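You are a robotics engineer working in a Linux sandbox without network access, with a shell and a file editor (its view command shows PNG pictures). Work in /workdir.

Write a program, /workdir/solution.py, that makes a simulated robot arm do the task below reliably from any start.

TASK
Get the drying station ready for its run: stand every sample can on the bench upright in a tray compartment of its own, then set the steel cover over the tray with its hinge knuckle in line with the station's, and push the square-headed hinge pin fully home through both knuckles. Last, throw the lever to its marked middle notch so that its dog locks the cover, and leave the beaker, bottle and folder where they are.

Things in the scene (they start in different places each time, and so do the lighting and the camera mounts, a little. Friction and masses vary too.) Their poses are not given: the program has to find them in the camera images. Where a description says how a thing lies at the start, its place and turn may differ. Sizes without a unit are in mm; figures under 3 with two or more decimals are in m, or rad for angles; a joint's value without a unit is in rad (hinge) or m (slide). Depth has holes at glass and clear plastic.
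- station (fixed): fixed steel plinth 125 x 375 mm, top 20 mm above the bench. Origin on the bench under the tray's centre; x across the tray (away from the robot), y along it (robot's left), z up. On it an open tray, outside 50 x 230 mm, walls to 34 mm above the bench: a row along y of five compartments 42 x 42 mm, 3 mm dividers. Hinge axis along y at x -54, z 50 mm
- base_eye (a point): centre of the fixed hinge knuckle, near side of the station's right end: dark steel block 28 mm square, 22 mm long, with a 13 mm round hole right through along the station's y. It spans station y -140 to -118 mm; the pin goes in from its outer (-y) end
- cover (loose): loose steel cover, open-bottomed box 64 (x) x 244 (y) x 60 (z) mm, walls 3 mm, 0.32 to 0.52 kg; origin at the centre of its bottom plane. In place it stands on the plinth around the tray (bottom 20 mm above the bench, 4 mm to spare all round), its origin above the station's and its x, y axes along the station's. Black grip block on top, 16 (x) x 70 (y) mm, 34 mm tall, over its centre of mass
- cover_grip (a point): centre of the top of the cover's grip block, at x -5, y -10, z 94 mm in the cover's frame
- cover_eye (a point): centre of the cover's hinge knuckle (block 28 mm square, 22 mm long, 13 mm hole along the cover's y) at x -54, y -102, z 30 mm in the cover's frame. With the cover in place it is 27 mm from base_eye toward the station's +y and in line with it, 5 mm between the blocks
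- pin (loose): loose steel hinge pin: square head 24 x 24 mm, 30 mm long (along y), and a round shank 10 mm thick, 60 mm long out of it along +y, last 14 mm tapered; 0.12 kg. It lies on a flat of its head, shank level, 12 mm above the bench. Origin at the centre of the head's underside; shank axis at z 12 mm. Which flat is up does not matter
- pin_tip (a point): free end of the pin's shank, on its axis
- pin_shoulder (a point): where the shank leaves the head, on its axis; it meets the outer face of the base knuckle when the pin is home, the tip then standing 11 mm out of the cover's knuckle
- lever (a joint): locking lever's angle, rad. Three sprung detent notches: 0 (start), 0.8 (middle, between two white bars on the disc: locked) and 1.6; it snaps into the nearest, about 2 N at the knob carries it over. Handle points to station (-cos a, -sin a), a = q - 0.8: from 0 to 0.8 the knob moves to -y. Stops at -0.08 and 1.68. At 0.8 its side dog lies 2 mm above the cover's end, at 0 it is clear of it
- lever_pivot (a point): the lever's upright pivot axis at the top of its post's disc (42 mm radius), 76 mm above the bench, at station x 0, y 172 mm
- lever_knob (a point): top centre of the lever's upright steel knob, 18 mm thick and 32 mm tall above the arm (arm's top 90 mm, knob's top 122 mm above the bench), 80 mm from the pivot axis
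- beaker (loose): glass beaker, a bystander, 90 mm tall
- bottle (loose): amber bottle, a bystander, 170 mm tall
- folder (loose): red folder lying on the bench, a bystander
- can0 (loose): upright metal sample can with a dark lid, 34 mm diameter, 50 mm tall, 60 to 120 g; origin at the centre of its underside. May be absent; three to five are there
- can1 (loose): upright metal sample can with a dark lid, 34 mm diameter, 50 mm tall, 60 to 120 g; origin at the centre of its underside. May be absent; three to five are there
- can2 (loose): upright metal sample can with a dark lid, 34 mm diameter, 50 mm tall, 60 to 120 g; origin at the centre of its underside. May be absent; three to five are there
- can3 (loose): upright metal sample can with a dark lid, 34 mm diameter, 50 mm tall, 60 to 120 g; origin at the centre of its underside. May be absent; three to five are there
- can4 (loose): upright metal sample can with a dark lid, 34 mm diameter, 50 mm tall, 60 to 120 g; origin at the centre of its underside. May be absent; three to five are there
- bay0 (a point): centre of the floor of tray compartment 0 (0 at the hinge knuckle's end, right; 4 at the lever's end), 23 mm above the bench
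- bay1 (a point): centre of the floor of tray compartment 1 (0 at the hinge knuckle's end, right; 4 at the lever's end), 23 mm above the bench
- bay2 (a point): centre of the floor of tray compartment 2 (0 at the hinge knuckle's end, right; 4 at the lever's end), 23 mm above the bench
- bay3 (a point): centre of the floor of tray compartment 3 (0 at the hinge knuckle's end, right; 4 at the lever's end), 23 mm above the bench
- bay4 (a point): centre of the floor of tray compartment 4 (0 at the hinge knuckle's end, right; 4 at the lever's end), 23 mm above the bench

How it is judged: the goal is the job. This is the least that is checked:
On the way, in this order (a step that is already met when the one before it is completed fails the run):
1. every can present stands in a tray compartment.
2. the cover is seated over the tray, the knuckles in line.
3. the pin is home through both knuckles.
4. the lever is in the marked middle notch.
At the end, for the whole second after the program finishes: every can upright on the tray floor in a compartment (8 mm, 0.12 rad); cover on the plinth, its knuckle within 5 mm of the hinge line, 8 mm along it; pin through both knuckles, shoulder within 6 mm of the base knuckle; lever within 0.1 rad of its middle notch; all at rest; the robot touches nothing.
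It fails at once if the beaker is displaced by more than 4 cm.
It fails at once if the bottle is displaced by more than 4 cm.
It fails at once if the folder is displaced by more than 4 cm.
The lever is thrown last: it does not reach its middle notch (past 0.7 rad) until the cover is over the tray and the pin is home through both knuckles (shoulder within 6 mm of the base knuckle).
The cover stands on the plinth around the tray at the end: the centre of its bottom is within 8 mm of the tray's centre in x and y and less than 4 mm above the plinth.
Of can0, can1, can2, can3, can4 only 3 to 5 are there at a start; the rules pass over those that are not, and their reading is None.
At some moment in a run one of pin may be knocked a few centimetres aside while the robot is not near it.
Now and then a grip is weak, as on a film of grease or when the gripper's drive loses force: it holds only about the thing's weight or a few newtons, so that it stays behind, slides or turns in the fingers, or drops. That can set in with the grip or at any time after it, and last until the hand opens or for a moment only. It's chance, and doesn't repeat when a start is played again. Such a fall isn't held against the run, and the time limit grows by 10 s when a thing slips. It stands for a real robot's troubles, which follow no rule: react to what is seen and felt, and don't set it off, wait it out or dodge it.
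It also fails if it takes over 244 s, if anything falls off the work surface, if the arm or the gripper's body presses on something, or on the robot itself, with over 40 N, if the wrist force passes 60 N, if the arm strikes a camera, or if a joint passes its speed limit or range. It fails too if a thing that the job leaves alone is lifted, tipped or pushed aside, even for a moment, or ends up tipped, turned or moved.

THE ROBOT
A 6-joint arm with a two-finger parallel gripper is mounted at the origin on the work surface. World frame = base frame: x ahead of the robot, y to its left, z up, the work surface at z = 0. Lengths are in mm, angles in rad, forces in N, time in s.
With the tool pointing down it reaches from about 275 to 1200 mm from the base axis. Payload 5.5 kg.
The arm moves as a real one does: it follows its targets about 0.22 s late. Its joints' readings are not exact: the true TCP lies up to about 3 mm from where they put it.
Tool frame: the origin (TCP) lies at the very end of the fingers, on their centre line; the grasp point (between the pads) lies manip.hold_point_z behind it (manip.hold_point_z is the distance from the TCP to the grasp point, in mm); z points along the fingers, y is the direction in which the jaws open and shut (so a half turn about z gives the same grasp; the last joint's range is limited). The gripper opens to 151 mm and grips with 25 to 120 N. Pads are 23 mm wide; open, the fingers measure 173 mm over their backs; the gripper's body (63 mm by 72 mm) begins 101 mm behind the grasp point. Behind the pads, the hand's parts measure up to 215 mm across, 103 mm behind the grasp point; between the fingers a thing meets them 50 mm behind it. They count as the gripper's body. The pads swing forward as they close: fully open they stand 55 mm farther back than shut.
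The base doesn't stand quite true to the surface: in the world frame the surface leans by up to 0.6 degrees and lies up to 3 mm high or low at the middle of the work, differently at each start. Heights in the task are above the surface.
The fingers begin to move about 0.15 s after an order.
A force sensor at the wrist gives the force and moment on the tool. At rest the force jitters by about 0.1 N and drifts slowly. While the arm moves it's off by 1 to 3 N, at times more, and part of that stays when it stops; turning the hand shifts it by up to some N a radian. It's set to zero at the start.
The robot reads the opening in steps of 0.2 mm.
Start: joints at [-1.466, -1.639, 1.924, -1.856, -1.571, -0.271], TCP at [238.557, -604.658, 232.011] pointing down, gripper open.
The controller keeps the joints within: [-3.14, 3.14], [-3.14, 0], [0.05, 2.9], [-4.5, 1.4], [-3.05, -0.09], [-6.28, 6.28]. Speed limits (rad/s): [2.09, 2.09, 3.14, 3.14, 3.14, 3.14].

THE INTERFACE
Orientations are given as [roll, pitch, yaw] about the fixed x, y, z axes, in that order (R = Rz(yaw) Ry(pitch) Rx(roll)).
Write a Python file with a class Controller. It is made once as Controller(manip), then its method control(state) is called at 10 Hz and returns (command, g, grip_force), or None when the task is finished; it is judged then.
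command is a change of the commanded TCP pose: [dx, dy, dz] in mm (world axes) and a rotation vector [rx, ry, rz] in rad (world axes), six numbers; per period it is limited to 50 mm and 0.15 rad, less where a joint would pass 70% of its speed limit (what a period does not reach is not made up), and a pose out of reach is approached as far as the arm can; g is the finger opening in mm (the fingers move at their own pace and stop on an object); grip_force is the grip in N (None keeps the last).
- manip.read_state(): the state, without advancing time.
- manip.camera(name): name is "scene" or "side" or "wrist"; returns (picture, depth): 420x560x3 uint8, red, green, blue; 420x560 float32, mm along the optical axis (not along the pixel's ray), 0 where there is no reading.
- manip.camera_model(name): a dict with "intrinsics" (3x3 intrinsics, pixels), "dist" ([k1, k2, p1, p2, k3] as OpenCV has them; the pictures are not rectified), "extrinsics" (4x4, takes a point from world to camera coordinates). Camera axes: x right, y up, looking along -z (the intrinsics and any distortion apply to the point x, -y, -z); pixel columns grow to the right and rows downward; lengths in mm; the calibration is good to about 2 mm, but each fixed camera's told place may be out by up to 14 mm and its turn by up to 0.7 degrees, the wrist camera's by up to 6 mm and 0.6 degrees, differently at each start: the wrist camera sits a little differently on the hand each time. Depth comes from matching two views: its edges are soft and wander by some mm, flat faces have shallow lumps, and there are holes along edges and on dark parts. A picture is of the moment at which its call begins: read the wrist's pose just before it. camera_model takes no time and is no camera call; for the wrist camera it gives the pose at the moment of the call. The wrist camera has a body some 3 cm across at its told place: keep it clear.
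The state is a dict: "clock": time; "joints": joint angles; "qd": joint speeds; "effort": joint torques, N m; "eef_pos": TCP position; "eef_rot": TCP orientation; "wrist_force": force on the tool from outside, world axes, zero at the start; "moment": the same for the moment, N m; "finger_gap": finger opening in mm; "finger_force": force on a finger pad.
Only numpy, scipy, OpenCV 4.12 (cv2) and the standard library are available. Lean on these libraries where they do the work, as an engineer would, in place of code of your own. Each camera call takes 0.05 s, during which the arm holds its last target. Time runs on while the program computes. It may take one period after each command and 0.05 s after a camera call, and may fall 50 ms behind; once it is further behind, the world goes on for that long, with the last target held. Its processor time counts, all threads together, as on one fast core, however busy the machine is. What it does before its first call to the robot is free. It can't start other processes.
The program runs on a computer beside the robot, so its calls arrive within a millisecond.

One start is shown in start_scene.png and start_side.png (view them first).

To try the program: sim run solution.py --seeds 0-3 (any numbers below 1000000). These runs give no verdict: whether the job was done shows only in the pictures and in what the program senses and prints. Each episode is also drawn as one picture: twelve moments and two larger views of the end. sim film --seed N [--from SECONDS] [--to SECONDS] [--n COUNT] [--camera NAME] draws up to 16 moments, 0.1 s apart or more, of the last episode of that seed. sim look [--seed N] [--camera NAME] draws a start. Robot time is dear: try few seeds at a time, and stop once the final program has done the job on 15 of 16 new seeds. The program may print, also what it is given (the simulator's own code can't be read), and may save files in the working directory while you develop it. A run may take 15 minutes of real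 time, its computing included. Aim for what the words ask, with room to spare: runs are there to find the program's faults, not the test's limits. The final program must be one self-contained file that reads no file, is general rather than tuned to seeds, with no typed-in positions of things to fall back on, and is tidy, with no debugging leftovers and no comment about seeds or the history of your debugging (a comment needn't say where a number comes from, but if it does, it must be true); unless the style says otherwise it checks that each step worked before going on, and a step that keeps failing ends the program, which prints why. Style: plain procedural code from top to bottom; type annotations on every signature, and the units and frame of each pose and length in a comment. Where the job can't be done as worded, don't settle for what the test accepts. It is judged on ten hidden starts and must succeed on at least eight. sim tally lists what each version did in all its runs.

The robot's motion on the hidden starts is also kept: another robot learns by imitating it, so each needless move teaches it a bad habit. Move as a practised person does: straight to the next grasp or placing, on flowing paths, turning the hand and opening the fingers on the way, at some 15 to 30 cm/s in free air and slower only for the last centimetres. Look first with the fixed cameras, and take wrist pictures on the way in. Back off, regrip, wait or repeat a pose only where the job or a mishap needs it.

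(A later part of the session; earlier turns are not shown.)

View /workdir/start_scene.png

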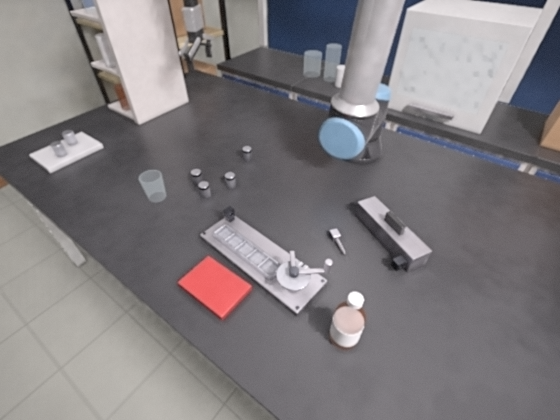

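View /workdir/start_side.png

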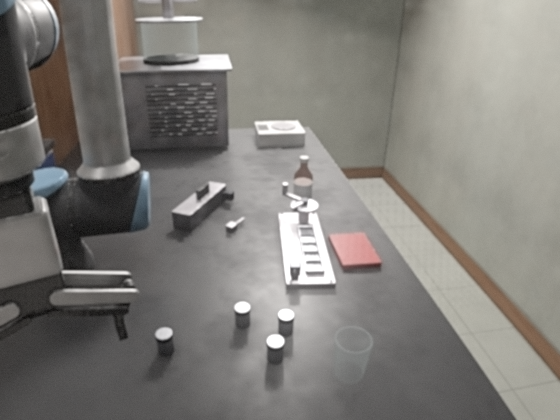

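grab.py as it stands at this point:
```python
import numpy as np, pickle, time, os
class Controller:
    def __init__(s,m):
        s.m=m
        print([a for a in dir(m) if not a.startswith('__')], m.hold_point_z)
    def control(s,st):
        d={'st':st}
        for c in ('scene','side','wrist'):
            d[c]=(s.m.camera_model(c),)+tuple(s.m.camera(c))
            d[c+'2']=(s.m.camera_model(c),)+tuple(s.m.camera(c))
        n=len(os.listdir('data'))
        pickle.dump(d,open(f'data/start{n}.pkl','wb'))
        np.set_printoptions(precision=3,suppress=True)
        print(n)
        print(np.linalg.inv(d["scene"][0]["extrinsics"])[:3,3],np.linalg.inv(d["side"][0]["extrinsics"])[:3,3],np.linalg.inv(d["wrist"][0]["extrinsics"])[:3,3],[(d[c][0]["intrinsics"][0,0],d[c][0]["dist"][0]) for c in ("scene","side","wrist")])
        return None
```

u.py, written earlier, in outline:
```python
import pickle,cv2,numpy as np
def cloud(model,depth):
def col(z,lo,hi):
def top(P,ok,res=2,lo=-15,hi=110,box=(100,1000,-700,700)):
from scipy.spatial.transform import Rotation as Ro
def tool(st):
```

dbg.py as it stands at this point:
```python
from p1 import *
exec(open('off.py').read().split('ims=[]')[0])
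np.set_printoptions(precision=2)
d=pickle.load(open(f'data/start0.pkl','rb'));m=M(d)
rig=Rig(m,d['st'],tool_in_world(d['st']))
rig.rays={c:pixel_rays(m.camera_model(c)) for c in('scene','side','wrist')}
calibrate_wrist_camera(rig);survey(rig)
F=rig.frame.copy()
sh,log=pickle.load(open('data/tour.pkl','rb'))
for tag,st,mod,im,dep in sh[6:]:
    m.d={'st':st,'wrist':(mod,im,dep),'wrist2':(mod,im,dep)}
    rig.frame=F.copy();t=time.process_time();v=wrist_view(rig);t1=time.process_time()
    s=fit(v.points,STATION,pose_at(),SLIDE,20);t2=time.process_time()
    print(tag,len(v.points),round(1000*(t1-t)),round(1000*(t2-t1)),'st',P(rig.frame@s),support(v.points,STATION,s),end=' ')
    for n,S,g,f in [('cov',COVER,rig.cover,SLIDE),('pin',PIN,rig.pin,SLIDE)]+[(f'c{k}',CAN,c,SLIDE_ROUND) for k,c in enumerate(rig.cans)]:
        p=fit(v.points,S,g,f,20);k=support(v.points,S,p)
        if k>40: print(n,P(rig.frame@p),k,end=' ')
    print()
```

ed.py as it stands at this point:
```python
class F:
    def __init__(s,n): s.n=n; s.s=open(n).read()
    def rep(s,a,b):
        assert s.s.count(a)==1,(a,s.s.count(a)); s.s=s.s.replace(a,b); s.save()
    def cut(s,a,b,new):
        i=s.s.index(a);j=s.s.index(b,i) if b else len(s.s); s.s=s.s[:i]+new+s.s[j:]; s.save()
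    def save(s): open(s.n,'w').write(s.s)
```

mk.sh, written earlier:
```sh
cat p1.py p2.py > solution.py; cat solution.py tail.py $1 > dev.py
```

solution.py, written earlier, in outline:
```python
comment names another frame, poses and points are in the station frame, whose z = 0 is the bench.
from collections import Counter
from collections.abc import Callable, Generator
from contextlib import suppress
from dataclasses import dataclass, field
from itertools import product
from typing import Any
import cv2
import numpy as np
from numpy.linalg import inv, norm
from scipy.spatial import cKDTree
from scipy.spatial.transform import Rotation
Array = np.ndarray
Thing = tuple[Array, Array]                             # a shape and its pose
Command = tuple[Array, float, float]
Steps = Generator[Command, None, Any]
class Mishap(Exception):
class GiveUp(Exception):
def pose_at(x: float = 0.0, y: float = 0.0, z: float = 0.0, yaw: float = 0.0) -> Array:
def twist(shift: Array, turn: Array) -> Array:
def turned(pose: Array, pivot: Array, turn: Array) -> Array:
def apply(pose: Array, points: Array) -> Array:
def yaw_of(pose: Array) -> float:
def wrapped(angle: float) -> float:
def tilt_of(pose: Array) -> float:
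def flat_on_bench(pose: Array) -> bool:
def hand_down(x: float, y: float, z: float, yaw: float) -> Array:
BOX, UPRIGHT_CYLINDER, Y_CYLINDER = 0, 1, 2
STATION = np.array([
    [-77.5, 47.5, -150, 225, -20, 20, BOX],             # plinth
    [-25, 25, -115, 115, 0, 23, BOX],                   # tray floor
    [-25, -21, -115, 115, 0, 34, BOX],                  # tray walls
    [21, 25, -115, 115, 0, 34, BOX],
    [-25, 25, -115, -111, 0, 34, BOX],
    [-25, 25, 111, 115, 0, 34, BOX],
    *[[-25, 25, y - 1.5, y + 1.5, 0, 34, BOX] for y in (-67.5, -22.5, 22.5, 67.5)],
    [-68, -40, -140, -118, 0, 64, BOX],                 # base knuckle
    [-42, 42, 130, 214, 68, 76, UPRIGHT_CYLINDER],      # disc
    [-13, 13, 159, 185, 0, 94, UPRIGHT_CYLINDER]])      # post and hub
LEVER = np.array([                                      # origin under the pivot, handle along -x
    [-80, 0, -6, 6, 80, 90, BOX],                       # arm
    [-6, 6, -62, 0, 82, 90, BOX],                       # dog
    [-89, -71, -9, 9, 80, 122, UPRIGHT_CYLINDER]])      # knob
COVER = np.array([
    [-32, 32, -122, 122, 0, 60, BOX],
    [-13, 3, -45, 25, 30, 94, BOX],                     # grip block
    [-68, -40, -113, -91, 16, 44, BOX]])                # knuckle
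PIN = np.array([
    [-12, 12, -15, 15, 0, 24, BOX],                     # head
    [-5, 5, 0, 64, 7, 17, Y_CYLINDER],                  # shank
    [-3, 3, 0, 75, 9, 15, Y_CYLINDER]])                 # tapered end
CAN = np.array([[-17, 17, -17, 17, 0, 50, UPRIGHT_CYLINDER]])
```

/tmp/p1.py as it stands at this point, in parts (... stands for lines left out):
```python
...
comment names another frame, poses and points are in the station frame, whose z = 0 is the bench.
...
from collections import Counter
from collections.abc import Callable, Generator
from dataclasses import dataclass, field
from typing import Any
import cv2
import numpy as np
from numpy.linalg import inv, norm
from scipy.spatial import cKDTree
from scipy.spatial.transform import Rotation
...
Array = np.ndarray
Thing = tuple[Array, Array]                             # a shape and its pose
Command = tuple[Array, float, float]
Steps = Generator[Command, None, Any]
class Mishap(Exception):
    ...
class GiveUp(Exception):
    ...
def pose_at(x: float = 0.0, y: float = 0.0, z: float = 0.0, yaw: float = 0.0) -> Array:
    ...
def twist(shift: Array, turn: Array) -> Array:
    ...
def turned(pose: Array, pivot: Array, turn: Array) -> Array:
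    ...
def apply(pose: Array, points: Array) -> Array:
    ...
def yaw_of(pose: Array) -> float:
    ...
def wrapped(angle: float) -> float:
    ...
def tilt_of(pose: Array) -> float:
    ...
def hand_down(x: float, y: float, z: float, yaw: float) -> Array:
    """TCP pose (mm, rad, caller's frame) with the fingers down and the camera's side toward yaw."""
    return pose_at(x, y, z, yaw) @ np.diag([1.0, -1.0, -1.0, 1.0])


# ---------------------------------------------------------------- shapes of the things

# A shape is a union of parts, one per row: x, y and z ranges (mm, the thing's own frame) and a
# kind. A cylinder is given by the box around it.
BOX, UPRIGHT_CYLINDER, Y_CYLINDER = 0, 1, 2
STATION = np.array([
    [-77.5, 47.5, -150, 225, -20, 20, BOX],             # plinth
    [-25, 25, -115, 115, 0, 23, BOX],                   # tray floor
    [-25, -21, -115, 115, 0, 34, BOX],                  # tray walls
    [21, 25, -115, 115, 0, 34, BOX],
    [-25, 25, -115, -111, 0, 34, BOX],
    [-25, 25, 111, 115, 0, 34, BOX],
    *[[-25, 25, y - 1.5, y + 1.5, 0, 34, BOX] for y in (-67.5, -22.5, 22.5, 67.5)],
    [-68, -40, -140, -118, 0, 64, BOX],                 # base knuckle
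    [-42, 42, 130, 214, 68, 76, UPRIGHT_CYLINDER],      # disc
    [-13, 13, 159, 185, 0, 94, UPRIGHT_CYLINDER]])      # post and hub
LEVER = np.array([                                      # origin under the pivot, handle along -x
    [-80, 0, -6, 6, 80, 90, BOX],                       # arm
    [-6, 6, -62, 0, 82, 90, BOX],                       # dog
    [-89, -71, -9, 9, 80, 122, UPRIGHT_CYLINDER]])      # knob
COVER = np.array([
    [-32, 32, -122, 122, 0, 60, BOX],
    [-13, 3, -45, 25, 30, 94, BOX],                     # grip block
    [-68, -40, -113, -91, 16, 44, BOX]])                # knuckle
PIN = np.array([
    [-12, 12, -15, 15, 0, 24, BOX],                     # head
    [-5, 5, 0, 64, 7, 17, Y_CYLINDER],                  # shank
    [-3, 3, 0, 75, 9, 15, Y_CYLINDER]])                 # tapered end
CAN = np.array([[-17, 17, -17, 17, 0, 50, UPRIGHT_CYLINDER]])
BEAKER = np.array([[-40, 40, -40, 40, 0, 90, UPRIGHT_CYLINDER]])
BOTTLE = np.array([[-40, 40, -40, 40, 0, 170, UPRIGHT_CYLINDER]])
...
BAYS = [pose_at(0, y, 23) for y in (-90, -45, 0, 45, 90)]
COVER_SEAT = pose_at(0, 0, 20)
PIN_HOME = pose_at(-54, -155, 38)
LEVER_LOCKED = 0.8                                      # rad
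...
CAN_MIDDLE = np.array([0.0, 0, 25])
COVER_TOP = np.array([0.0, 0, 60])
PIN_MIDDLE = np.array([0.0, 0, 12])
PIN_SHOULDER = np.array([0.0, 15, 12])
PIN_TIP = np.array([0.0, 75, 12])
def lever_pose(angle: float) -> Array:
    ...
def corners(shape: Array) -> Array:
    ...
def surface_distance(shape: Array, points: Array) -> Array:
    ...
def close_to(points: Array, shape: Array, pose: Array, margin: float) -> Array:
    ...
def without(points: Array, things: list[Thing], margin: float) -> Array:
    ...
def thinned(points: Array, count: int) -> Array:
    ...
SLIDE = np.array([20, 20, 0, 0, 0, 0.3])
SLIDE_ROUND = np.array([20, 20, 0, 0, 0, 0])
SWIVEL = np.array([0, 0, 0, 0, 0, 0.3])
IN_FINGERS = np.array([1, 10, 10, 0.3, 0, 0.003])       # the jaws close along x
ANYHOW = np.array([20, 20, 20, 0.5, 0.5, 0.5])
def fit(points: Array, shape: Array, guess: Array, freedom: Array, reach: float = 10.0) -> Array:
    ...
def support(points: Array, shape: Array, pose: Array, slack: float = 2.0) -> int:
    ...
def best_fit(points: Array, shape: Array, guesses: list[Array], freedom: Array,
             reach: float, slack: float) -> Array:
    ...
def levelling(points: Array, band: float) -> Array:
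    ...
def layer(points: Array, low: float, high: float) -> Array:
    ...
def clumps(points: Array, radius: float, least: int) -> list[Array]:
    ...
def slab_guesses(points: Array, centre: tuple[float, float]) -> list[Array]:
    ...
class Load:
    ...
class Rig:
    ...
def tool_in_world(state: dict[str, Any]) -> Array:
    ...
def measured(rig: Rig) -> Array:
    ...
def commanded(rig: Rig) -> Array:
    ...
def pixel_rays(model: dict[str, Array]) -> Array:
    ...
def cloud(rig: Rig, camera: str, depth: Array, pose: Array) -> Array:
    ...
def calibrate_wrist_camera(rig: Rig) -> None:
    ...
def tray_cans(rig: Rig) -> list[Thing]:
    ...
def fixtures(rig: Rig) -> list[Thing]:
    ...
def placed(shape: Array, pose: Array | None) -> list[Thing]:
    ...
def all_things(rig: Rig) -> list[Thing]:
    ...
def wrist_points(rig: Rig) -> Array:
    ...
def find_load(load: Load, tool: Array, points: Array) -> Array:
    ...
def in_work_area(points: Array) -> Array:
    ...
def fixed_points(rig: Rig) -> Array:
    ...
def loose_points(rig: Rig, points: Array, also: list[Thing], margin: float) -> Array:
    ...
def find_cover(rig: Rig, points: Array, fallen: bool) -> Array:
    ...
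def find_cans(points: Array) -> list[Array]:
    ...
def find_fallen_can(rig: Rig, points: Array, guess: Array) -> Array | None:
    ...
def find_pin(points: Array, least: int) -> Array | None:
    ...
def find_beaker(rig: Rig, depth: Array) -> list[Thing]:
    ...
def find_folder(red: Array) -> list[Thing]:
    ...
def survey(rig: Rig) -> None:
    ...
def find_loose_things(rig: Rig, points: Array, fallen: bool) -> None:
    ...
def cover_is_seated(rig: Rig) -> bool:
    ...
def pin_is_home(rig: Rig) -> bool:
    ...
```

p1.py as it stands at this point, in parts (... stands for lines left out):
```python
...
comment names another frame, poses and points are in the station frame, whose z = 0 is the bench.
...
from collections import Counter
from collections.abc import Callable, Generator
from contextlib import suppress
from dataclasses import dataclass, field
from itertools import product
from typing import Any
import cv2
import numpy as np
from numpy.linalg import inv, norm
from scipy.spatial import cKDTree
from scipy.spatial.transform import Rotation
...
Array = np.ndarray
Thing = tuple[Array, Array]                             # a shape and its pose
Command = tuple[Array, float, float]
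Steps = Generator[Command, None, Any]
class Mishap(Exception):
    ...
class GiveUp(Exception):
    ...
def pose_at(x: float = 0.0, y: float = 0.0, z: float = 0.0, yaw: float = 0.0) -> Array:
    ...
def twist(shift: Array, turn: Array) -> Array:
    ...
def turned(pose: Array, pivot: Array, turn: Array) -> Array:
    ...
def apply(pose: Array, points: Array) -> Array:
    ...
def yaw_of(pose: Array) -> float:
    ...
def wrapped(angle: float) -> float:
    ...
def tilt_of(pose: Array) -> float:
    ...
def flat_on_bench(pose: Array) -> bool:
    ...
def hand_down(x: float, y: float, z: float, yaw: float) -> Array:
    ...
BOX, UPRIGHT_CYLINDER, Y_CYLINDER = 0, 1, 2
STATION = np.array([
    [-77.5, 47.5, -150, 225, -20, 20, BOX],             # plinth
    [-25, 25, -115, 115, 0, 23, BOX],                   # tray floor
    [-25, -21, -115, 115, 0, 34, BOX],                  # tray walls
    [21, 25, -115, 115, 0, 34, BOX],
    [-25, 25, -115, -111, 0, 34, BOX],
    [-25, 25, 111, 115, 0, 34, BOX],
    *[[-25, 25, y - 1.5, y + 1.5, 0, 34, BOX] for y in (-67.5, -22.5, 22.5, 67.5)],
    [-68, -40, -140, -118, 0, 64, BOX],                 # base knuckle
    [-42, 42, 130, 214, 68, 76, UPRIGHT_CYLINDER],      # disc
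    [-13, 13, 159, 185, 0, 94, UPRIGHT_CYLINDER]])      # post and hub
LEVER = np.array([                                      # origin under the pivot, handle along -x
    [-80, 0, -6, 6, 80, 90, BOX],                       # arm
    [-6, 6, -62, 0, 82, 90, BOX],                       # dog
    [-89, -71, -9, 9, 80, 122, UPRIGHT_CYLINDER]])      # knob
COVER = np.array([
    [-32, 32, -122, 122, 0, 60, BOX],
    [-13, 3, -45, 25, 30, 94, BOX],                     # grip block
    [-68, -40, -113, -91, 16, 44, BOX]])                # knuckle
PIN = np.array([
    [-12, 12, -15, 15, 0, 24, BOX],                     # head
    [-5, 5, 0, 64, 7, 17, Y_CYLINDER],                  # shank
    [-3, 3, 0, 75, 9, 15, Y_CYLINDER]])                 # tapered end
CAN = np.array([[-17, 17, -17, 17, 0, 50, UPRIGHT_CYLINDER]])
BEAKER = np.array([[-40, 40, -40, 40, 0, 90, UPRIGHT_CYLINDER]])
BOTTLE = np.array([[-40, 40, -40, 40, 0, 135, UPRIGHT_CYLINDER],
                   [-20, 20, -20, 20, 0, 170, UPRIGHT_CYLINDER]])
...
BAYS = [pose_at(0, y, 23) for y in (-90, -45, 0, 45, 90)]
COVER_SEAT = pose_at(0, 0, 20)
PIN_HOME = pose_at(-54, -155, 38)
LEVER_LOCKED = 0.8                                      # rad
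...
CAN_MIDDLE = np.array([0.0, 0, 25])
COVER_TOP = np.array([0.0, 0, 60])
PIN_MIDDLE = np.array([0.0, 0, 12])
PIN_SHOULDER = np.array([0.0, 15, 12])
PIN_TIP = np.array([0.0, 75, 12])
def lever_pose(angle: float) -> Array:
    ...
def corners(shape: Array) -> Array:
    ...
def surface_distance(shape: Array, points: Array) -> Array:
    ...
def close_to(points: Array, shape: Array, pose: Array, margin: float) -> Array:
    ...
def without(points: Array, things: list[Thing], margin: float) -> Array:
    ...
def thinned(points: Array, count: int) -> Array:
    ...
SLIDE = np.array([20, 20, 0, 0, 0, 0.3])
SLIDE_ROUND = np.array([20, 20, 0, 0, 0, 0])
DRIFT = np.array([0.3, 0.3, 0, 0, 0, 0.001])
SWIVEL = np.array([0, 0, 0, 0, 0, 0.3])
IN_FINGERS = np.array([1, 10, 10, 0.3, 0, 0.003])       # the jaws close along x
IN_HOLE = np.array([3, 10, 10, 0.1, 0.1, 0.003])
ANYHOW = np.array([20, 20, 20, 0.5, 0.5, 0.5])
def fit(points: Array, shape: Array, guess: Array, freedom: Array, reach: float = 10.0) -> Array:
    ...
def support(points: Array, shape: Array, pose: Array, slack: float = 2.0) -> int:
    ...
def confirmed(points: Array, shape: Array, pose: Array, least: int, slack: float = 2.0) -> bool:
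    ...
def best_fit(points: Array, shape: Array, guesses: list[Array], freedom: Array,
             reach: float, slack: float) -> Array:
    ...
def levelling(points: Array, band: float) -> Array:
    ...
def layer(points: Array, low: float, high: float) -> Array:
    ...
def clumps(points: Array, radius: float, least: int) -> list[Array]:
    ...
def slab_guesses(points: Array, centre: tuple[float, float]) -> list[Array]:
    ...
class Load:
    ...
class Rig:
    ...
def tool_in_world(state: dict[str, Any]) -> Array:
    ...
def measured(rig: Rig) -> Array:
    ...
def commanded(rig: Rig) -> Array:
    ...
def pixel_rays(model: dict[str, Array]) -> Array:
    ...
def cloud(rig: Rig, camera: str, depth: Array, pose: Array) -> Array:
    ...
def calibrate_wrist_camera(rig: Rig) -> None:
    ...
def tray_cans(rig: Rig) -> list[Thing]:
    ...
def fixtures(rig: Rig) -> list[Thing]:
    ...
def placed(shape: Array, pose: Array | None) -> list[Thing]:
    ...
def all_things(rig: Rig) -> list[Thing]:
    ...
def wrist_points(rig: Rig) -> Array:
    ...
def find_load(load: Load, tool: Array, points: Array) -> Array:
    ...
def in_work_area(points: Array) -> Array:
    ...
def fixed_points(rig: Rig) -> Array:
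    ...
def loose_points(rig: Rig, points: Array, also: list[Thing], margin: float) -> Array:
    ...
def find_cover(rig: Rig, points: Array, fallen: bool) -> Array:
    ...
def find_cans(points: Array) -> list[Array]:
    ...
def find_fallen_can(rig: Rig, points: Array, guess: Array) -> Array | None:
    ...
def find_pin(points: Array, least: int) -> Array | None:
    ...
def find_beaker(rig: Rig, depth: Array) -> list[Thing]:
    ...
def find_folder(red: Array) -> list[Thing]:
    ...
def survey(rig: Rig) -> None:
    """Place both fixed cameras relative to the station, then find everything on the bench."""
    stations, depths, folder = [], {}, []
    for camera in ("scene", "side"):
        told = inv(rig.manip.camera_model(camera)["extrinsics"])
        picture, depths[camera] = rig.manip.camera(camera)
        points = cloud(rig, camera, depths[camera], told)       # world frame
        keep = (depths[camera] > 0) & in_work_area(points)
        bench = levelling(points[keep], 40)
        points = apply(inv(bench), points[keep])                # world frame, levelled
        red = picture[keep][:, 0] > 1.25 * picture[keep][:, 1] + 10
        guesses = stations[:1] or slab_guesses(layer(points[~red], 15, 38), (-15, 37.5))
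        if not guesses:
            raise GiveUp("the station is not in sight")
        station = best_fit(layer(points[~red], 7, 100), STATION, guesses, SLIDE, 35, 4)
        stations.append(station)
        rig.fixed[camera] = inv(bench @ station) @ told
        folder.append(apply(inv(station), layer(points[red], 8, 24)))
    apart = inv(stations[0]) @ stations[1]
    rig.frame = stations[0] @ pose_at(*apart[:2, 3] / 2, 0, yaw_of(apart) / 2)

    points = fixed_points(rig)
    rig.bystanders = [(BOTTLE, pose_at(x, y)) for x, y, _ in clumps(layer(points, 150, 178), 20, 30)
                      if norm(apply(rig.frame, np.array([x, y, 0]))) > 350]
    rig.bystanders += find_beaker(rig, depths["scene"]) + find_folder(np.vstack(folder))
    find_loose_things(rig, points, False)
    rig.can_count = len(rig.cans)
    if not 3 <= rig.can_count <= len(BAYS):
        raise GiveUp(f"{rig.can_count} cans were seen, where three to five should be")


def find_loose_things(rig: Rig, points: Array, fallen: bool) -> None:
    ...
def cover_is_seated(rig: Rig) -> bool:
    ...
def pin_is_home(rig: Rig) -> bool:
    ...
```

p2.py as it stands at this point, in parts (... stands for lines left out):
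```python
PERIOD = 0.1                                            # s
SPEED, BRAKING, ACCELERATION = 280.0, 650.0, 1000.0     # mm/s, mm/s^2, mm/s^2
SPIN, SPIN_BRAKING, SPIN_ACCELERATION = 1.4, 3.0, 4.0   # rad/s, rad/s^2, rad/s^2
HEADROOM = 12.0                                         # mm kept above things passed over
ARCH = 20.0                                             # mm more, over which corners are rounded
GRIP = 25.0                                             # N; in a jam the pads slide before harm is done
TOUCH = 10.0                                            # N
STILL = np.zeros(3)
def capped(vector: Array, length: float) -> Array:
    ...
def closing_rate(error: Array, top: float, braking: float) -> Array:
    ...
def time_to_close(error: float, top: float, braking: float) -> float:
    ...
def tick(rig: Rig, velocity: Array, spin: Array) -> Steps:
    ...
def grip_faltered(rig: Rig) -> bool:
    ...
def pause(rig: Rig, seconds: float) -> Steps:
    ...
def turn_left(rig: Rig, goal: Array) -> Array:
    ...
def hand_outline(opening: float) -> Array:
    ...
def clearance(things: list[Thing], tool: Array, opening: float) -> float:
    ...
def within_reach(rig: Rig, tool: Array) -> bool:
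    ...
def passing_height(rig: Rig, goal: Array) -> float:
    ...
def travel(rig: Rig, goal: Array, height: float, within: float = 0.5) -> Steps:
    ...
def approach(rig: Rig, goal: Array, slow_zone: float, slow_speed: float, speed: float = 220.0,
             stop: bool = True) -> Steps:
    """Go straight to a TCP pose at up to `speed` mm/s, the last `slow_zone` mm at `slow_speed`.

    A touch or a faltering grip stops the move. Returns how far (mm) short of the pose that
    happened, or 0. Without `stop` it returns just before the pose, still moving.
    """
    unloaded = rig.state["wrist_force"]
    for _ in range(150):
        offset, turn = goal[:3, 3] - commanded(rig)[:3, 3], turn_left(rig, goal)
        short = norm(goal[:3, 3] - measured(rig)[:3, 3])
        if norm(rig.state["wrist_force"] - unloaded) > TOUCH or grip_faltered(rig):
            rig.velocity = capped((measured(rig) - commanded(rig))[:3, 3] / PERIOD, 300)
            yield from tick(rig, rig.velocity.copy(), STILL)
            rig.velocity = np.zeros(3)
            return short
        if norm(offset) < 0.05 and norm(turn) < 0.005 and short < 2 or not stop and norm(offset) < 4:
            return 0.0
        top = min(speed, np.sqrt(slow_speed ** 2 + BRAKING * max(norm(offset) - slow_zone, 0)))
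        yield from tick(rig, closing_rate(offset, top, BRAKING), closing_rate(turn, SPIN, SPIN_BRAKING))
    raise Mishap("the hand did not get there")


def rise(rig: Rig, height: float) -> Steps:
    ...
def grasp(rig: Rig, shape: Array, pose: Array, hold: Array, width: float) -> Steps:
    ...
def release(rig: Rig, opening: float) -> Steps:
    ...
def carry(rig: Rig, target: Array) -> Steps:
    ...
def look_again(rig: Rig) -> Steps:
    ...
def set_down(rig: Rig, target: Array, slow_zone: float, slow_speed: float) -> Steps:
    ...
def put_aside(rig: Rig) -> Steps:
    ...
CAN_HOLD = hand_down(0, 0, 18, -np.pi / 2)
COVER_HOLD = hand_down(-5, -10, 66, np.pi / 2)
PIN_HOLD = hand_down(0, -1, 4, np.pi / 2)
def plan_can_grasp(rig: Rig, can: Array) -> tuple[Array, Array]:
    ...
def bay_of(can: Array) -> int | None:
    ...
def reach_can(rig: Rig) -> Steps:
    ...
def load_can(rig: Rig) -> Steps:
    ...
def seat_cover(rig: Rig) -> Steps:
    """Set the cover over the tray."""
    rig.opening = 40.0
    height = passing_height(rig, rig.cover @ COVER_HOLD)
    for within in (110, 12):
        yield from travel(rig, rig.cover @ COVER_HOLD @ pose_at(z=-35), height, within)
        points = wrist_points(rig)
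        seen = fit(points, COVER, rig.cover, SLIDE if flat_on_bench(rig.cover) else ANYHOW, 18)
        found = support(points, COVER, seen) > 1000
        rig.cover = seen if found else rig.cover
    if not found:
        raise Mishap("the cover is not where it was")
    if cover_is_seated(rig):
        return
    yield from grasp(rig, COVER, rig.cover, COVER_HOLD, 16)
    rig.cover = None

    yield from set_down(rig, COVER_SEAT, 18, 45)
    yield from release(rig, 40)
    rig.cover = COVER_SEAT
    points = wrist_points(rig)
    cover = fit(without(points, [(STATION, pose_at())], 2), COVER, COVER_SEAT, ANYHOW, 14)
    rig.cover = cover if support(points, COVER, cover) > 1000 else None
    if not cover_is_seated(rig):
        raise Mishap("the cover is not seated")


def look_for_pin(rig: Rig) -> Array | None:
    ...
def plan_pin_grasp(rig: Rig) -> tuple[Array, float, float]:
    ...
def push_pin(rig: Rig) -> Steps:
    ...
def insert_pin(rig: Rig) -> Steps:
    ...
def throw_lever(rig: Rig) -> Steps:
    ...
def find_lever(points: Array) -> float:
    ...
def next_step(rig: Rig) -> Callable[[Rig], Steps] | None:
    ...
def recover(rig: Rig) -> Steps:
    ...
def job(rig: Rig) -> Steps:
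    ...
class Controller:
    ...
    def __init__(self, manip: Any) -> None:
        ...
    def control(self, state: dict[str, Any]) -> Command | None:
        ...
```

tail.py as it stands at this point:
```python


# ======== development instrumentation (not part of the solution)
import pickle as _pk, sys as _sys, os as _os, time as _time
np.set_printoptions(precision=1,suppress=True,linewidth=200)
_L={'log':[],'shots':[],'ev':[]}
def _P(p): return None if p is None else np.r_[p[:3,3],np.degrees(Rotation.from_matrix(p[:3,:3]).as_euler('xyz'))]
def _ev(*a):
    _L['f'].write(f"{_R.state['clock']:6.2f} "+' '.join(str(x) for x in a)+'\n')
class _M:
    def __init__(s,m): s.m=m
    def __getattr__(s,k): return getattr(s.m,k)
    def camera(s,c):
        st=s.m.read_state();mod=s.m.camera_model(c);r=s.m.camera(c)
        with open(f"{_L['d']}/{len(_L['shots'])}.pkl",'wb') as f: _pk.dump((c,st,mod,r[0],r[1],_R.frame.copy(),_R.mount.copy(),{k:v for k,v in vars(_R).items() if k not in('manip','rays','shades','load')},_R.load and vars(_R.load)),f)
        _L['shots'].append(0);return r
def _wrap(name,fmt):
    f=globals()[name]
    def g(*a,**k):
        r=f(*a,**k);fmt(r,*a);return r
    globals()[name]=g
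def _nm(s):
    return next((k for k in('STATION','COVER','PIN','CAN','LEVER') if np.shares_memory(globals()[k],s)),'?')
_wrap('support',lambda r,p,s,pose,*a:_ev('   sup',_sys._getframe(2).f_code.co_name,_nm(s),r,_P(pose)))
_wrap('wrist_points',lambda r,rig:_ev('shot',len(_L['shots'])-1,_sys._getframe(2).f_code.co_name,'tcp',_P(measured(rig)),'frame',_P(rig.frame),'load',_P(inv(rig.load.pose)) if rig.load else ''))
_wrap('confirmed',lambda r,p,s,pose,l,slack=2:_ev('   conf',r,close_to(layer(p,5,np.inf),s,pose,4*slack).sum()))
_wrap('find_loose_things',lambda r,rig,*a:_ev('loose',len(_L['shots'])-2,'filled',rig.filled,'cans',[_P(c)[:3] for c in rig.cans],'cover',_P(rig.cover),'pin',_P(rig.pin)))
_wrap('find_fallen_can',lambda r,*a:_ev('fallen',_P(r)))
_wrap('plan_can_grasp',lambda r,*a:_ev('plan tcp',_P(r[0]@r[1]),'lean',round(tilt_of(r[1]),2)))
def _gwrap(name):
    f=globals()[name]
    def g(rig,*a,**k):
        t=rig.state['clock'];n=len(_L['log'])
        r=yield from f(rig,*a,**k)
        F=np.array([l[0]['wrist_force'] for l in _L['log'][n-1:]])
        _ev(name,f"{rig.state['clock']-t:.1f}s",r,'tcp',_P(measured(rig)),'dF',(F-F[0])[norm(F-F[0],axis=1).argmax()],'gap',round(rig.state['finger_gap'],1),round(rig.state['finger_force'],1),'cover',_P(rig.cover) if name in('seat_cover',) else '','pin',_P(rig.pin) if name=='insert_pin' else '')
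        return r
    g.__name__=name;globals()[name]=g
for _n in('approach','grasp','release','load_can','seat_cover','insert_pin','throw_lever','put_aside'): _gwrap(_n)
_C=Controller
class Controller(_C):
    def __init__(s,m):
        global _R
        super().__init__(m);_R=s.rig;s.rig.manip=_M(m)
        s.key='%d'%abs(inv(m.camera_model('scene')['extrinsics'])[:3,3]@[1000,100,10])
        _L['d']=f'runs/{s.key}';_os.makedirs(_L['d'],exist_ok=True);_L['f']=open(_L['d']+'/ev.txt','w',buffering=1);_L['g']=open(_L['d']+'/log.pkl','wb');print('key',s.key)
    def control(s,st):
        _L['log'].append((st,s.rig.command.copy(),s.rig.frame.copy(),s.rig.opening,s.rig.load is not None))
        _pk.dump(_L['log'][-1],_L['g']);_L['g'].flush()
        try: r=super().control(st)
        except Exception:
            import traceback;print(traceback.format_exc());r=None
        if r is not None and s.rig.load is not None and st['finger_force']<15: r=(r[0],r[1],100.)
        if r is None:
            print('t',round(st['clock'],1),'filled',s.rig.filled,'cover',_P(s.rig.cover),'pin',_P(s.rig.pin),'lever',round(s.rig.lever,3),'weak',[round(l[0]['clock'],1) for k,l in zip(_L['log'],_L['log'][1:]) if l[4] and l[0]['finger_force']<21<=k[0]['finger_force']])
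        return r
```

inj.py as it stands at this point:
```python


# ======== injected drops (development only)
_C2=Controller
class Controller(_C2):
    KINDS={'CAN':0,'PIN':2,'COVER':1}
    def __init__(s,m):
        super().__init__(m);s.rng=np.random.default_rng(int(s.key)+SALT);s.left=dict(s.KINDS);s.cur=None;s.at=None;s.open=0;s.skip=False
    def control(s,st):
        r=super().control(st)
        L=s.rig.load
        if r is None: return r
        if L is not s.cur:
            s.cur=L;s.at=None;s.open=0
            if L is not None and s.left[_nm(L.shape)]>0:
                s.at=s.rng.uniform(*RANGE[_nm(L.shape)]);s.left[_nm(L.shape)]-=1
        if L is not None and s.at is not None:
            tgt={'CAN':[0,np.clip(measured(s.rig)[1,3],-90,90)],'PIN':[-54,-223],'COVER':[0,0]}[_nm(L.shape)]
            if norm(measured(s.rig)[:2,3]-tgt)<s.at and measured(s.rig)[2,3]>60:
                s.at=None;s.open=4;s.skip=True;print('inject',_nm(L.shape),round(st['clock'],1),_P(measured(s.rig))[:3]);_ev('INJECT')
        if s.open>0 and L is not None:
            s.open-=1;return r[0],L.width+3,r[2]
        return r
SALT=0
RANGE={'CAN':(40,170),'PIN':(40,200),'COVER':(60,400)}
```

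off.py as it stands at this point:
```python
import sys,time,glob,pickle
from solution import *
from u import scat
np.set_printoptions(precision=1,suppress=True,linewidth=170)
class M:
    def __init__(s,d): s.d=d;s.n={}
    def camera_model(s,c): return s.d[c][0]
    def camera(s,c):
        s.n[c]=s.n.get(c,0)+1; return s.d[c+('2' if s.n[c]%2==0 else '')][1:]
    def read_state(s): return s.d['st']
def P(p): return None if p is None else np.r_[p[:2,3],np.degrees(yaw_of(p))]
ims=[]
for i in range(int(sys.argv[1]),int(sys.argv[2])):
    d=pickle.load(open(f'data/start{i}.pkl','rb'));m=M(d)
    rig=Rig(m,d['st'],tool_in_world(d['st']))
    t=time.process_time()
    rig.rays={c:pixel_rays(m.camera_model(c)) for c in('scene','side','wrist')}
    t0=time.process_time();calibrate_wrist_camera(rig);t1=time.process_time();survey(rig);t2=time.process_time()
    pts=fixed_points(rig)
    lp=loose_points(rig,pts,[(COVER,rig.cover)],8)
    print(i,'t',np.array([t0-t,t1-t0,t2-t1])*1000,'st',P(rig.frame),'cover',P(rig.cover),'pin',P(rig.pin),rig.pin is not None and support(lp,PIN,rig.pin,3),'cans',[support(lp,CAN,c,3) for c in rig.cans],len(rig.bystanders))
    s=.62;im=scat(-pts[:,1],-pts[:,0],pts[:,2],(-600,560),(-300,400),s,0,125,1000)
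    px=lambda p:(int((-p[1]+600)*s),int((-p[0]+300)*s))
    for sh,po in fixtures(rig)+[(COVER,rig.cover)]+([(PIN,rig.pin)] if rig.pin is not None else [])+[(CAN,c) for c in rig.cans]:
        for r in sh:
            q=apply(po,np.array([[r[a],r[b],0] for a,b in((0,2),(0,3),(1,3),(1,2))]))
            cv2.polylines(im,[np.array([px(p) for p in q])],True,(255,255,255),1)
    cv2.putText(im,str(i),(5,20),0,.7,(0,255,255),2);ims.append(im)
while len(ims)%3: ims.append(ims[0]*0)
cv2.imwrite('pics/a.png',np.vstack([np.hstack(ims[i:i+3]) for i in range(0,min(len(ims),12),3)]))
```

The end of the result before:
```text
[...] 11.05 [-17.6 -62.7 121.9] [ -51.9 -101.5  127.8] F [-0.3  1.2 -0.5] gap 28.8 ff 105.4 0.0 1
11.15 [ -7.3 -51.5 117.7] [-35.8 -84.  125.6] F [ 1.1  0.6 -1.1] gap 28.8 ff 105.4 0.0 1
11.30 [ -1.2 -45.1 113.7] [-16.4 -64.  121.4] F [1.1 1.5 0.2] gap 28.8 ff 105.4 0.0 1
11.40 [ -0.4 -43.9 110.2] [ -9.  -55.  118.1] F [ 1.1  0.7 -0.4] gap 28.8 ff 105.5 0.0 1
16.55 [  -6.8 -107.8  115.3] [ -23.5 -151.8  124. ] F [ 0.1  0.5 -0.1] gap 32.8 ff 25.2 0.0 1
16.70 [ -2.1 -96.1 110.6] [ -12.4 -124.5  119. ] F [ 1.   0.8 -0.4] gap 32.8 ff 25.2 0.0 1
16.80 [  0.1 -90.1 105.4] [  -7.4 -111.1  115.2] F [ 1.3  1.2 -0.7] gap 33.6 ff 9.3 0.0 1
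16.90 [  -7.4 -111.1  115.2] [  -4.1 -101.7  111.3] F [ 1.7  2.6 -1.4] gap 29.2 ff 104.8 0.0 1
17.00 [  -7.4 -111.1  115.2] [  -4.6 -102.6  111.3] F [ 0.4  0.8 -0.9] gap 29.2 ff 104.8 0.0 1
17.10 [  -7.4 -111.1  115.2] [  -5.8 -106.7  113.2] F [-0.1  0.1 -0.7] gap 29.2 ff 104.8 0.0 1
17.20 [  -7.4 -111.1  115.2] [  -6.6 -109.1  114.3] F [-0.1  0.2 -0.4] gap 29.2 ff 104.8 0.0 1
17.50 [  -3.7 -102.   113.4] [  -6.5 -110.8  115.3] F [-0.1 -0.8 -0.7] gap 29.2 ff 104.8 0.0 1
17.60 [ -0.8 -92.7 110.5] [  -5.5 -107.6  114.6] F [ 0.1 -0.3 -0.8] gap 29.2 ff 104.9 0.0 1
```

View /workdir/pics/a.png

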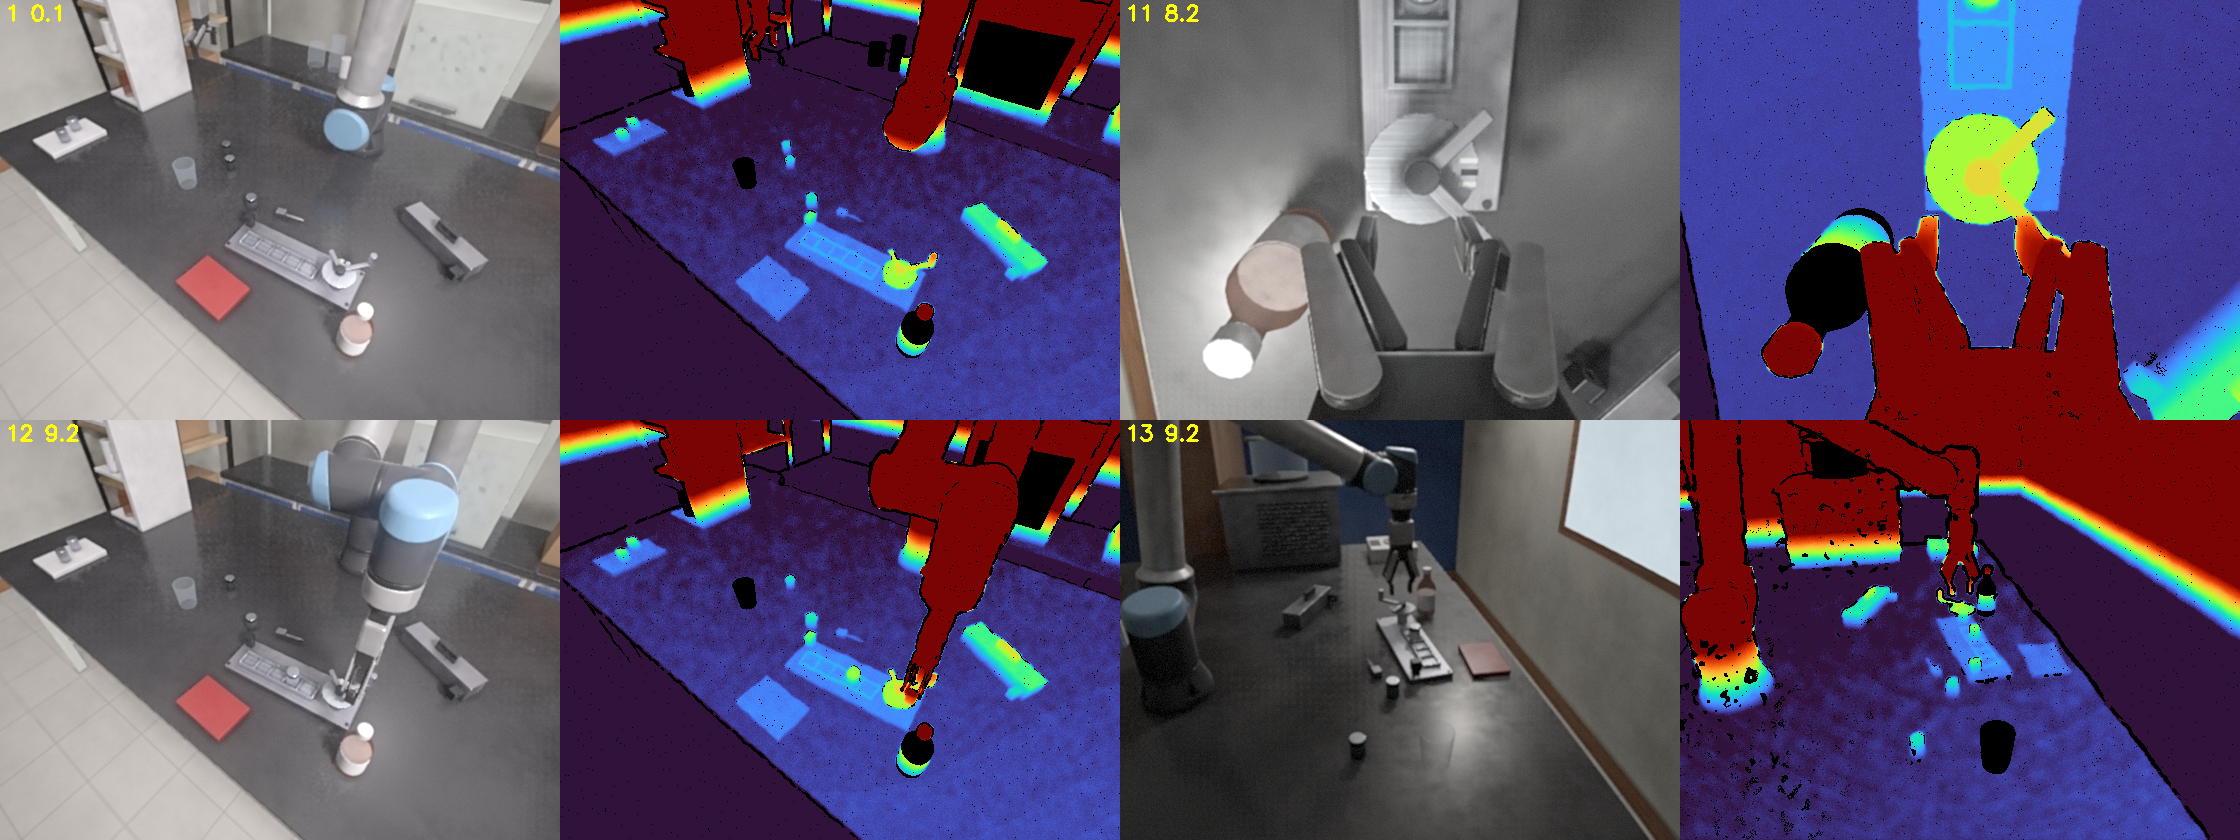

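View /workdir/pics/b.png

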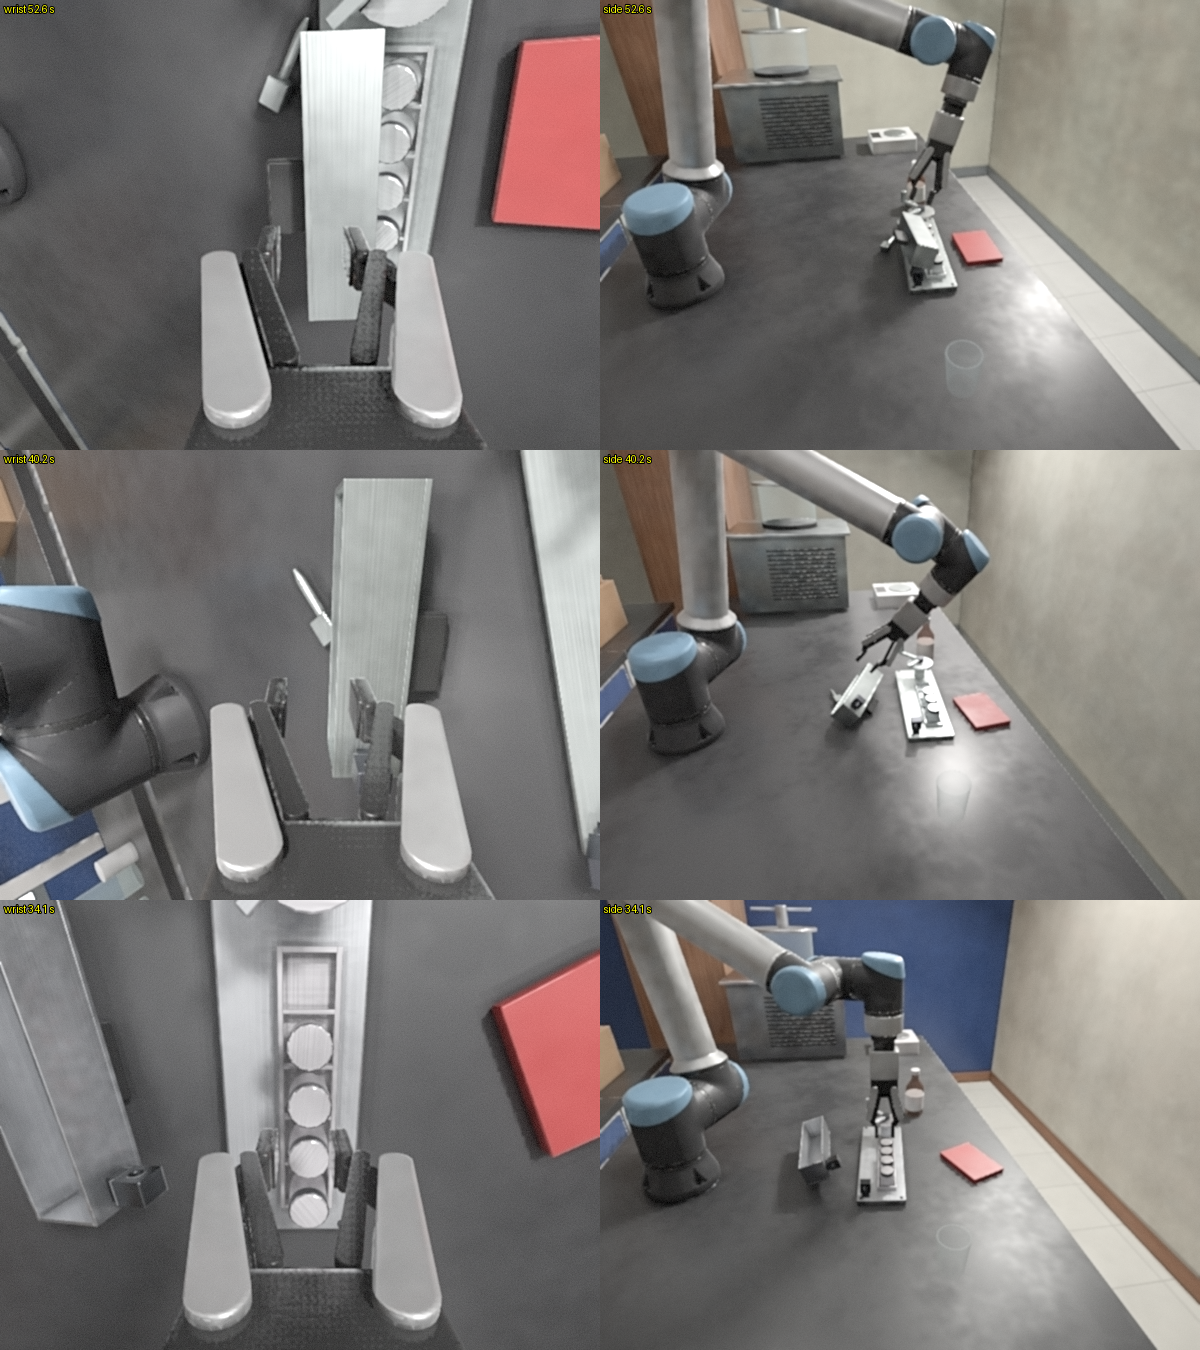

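```bash
cd /workdir; sim run grab.py --seeds 100-135 >/dev/null; ls data | wc -l; cat > dbg.py <<'E'
from solution import *
from u import scat
import pickle,glob
P=[]
for k in glob.glob('runs0/*'):
    for n in (1,2):
        d=pickle.load(open(f'{k}/3.pkl','rb'))[7]
        c,st,m,im,dep=pickle.load(open(f'{k}/{n}.pkl','rb'))[:5]
        p=cv2.transform(pixel_rays(m)*dep[...,None],d['fixed'][c][:3])[dep>0];P.append(p[(abs(p[:,0])<80)&(abs(p[:,1]-172)<80)])
P=np.vstack(P)
Q=layer(P,28,60)
cv2.imwrite('pics/a.png',np.hstack([scat(Q[:,1]-172,Q[:,0],Q[:,2],(-80,80),(-80,80),4,20,70),scat(P[:,1]-172,-P[:,2],P[:,0],(-80,80),(-140,20),4,-50,50)]))
E
python3 dbg.py
```

View /workdir/pics/a.png

```text
49
```

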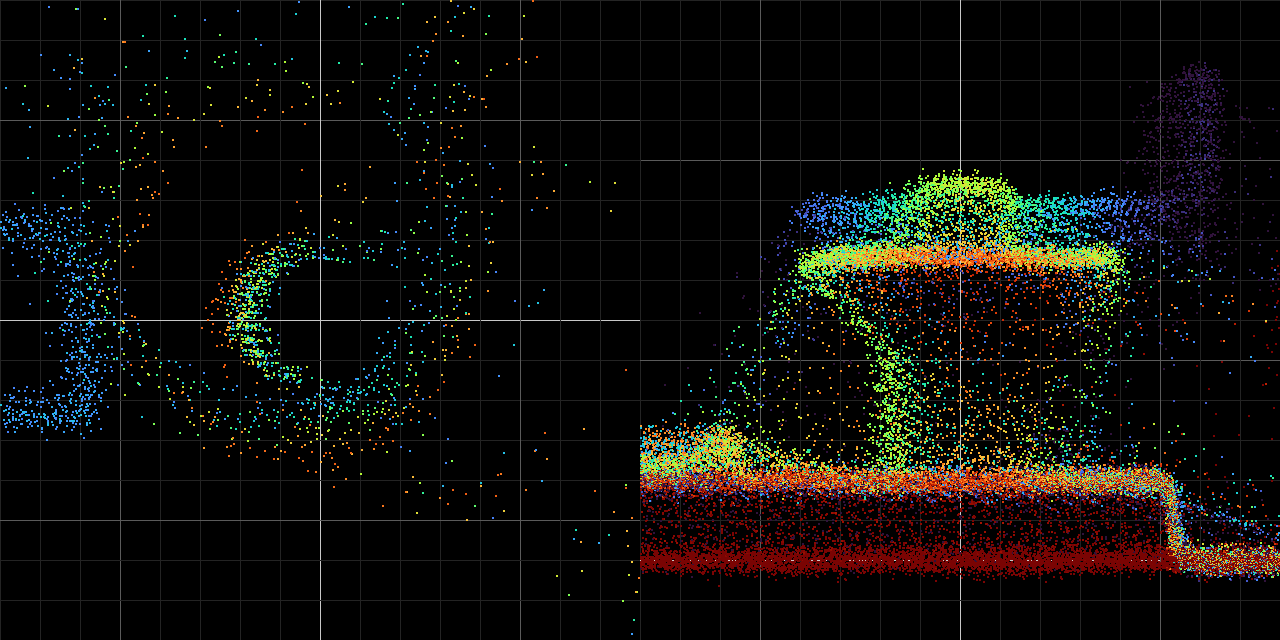

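```bash
cd /workdir; python3 - <<'E'
from ed import F
p=F('p1.py');q=F('p2.py')
p.rep('''    [-13, 13, 159, 185, 0, 94, UPRIGHT_CYLINDER]])      # post and hub''','''    [-19, 19, 153, 191, 0, 76, UPRIGHT_CYLINDER],       # post
    [-13, 13, 159, 185, 60, 94, UPRIGHT_CYLINDER]])     # hub''')
p.rep('''    rig.can_count = len(rig.cans)
''','''    rig.cans = [can for can in rig.cans if flat_on_bench(can)]
    rig.can_count = len(rig.cans)
''')
p.rep('''    cans = []
''','''    cans = []
    points = points[norm(points[:, :2] - lever_pose(0)[:2, 3], axis=1) > 42]    # not under the disc
''')
q.rep('''    if cover_is_seated(rig):
        return
''','''    if support(layer(apply(inv(rig.cover), points), 70, 100), COVER[1:2], pose_at()) < 100:
        raise GiveUp("the cover has fallen over and cannot be gripped by its block")
    if cover_is_seated(rig):
        return
''')
q.rep('''        if norm(rig.state["wrist_force"] - unloaded) > TOUCH or grip_faltered(rig):
''','''        if norm(rig.state["wrist_force"] - unloaded) > TOUCH:
''')
q.rep('''            return short
''','''            return short
        if grip_faltered(rig):
            return short
''')
t=F('tail.py')
t.rep("        if r is not None and s.rig.load is not None and st['finger_force']<15: r=(r[0],r[1],100.)\n","")
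i=F('inj.py')
i.rep("'COVER':(60,400)","'COVER':(300,420)")
o=F('off.py')
o.rep("    pts=fixed_points(rig)\n","    pts=fixed_points(rig)\n")
o.rep("len(rig.bystanders))","[int(100*support(lp,CAN,c,3)/close_to(lp,CAN,c,12).sum()) for c in rig.cans],len(rig.bystanders),'cov%.2f'%(support(pts,COVER,rig.cover,4)/close_to(pts,COVER,rig.cover,40).sum()))")
o.rep("'t',np.array([t0-t,t1-t0,t2-t1])*1000,'st',P(rig.frame),","")
o.cut("while len(ims)%3",None,"ims=[cv2.resize(i,None,fx=.6,fy=.6,interpolation=cv2.INTER_AREA) for i in ims]\nwhile len(ims)%5: ims.append(ims[0]*0)\ncv2.imwrite('pics/a.png',np.vstack([np.hstack(ims[i:i+5]) for i in range(0,len(ims),5)]))\n")
o.rep("cv2.putText(im,str(i),(5,20),0,.7","cv2.putText(im,str(i),(5,40),0,1.4")
E
sh mk.sh inj.py; OMP_NUM_THREADS=1 python3 off.py 12 49
```

View /workdir/pics/a.png

```text
Traceback (most recent call last):
  File "/workdir/off.py", line 14, in <module>
    d=pickle.load(open(f'data/start{i}.pkl','rb'));m=M(d)
                  ~~~~^^^^^^^^^^^^^^^^^^^^^^^^^^^
FileNotFoundError: [Errno 2] No such file or directory: 'data/start12.pkl'
```

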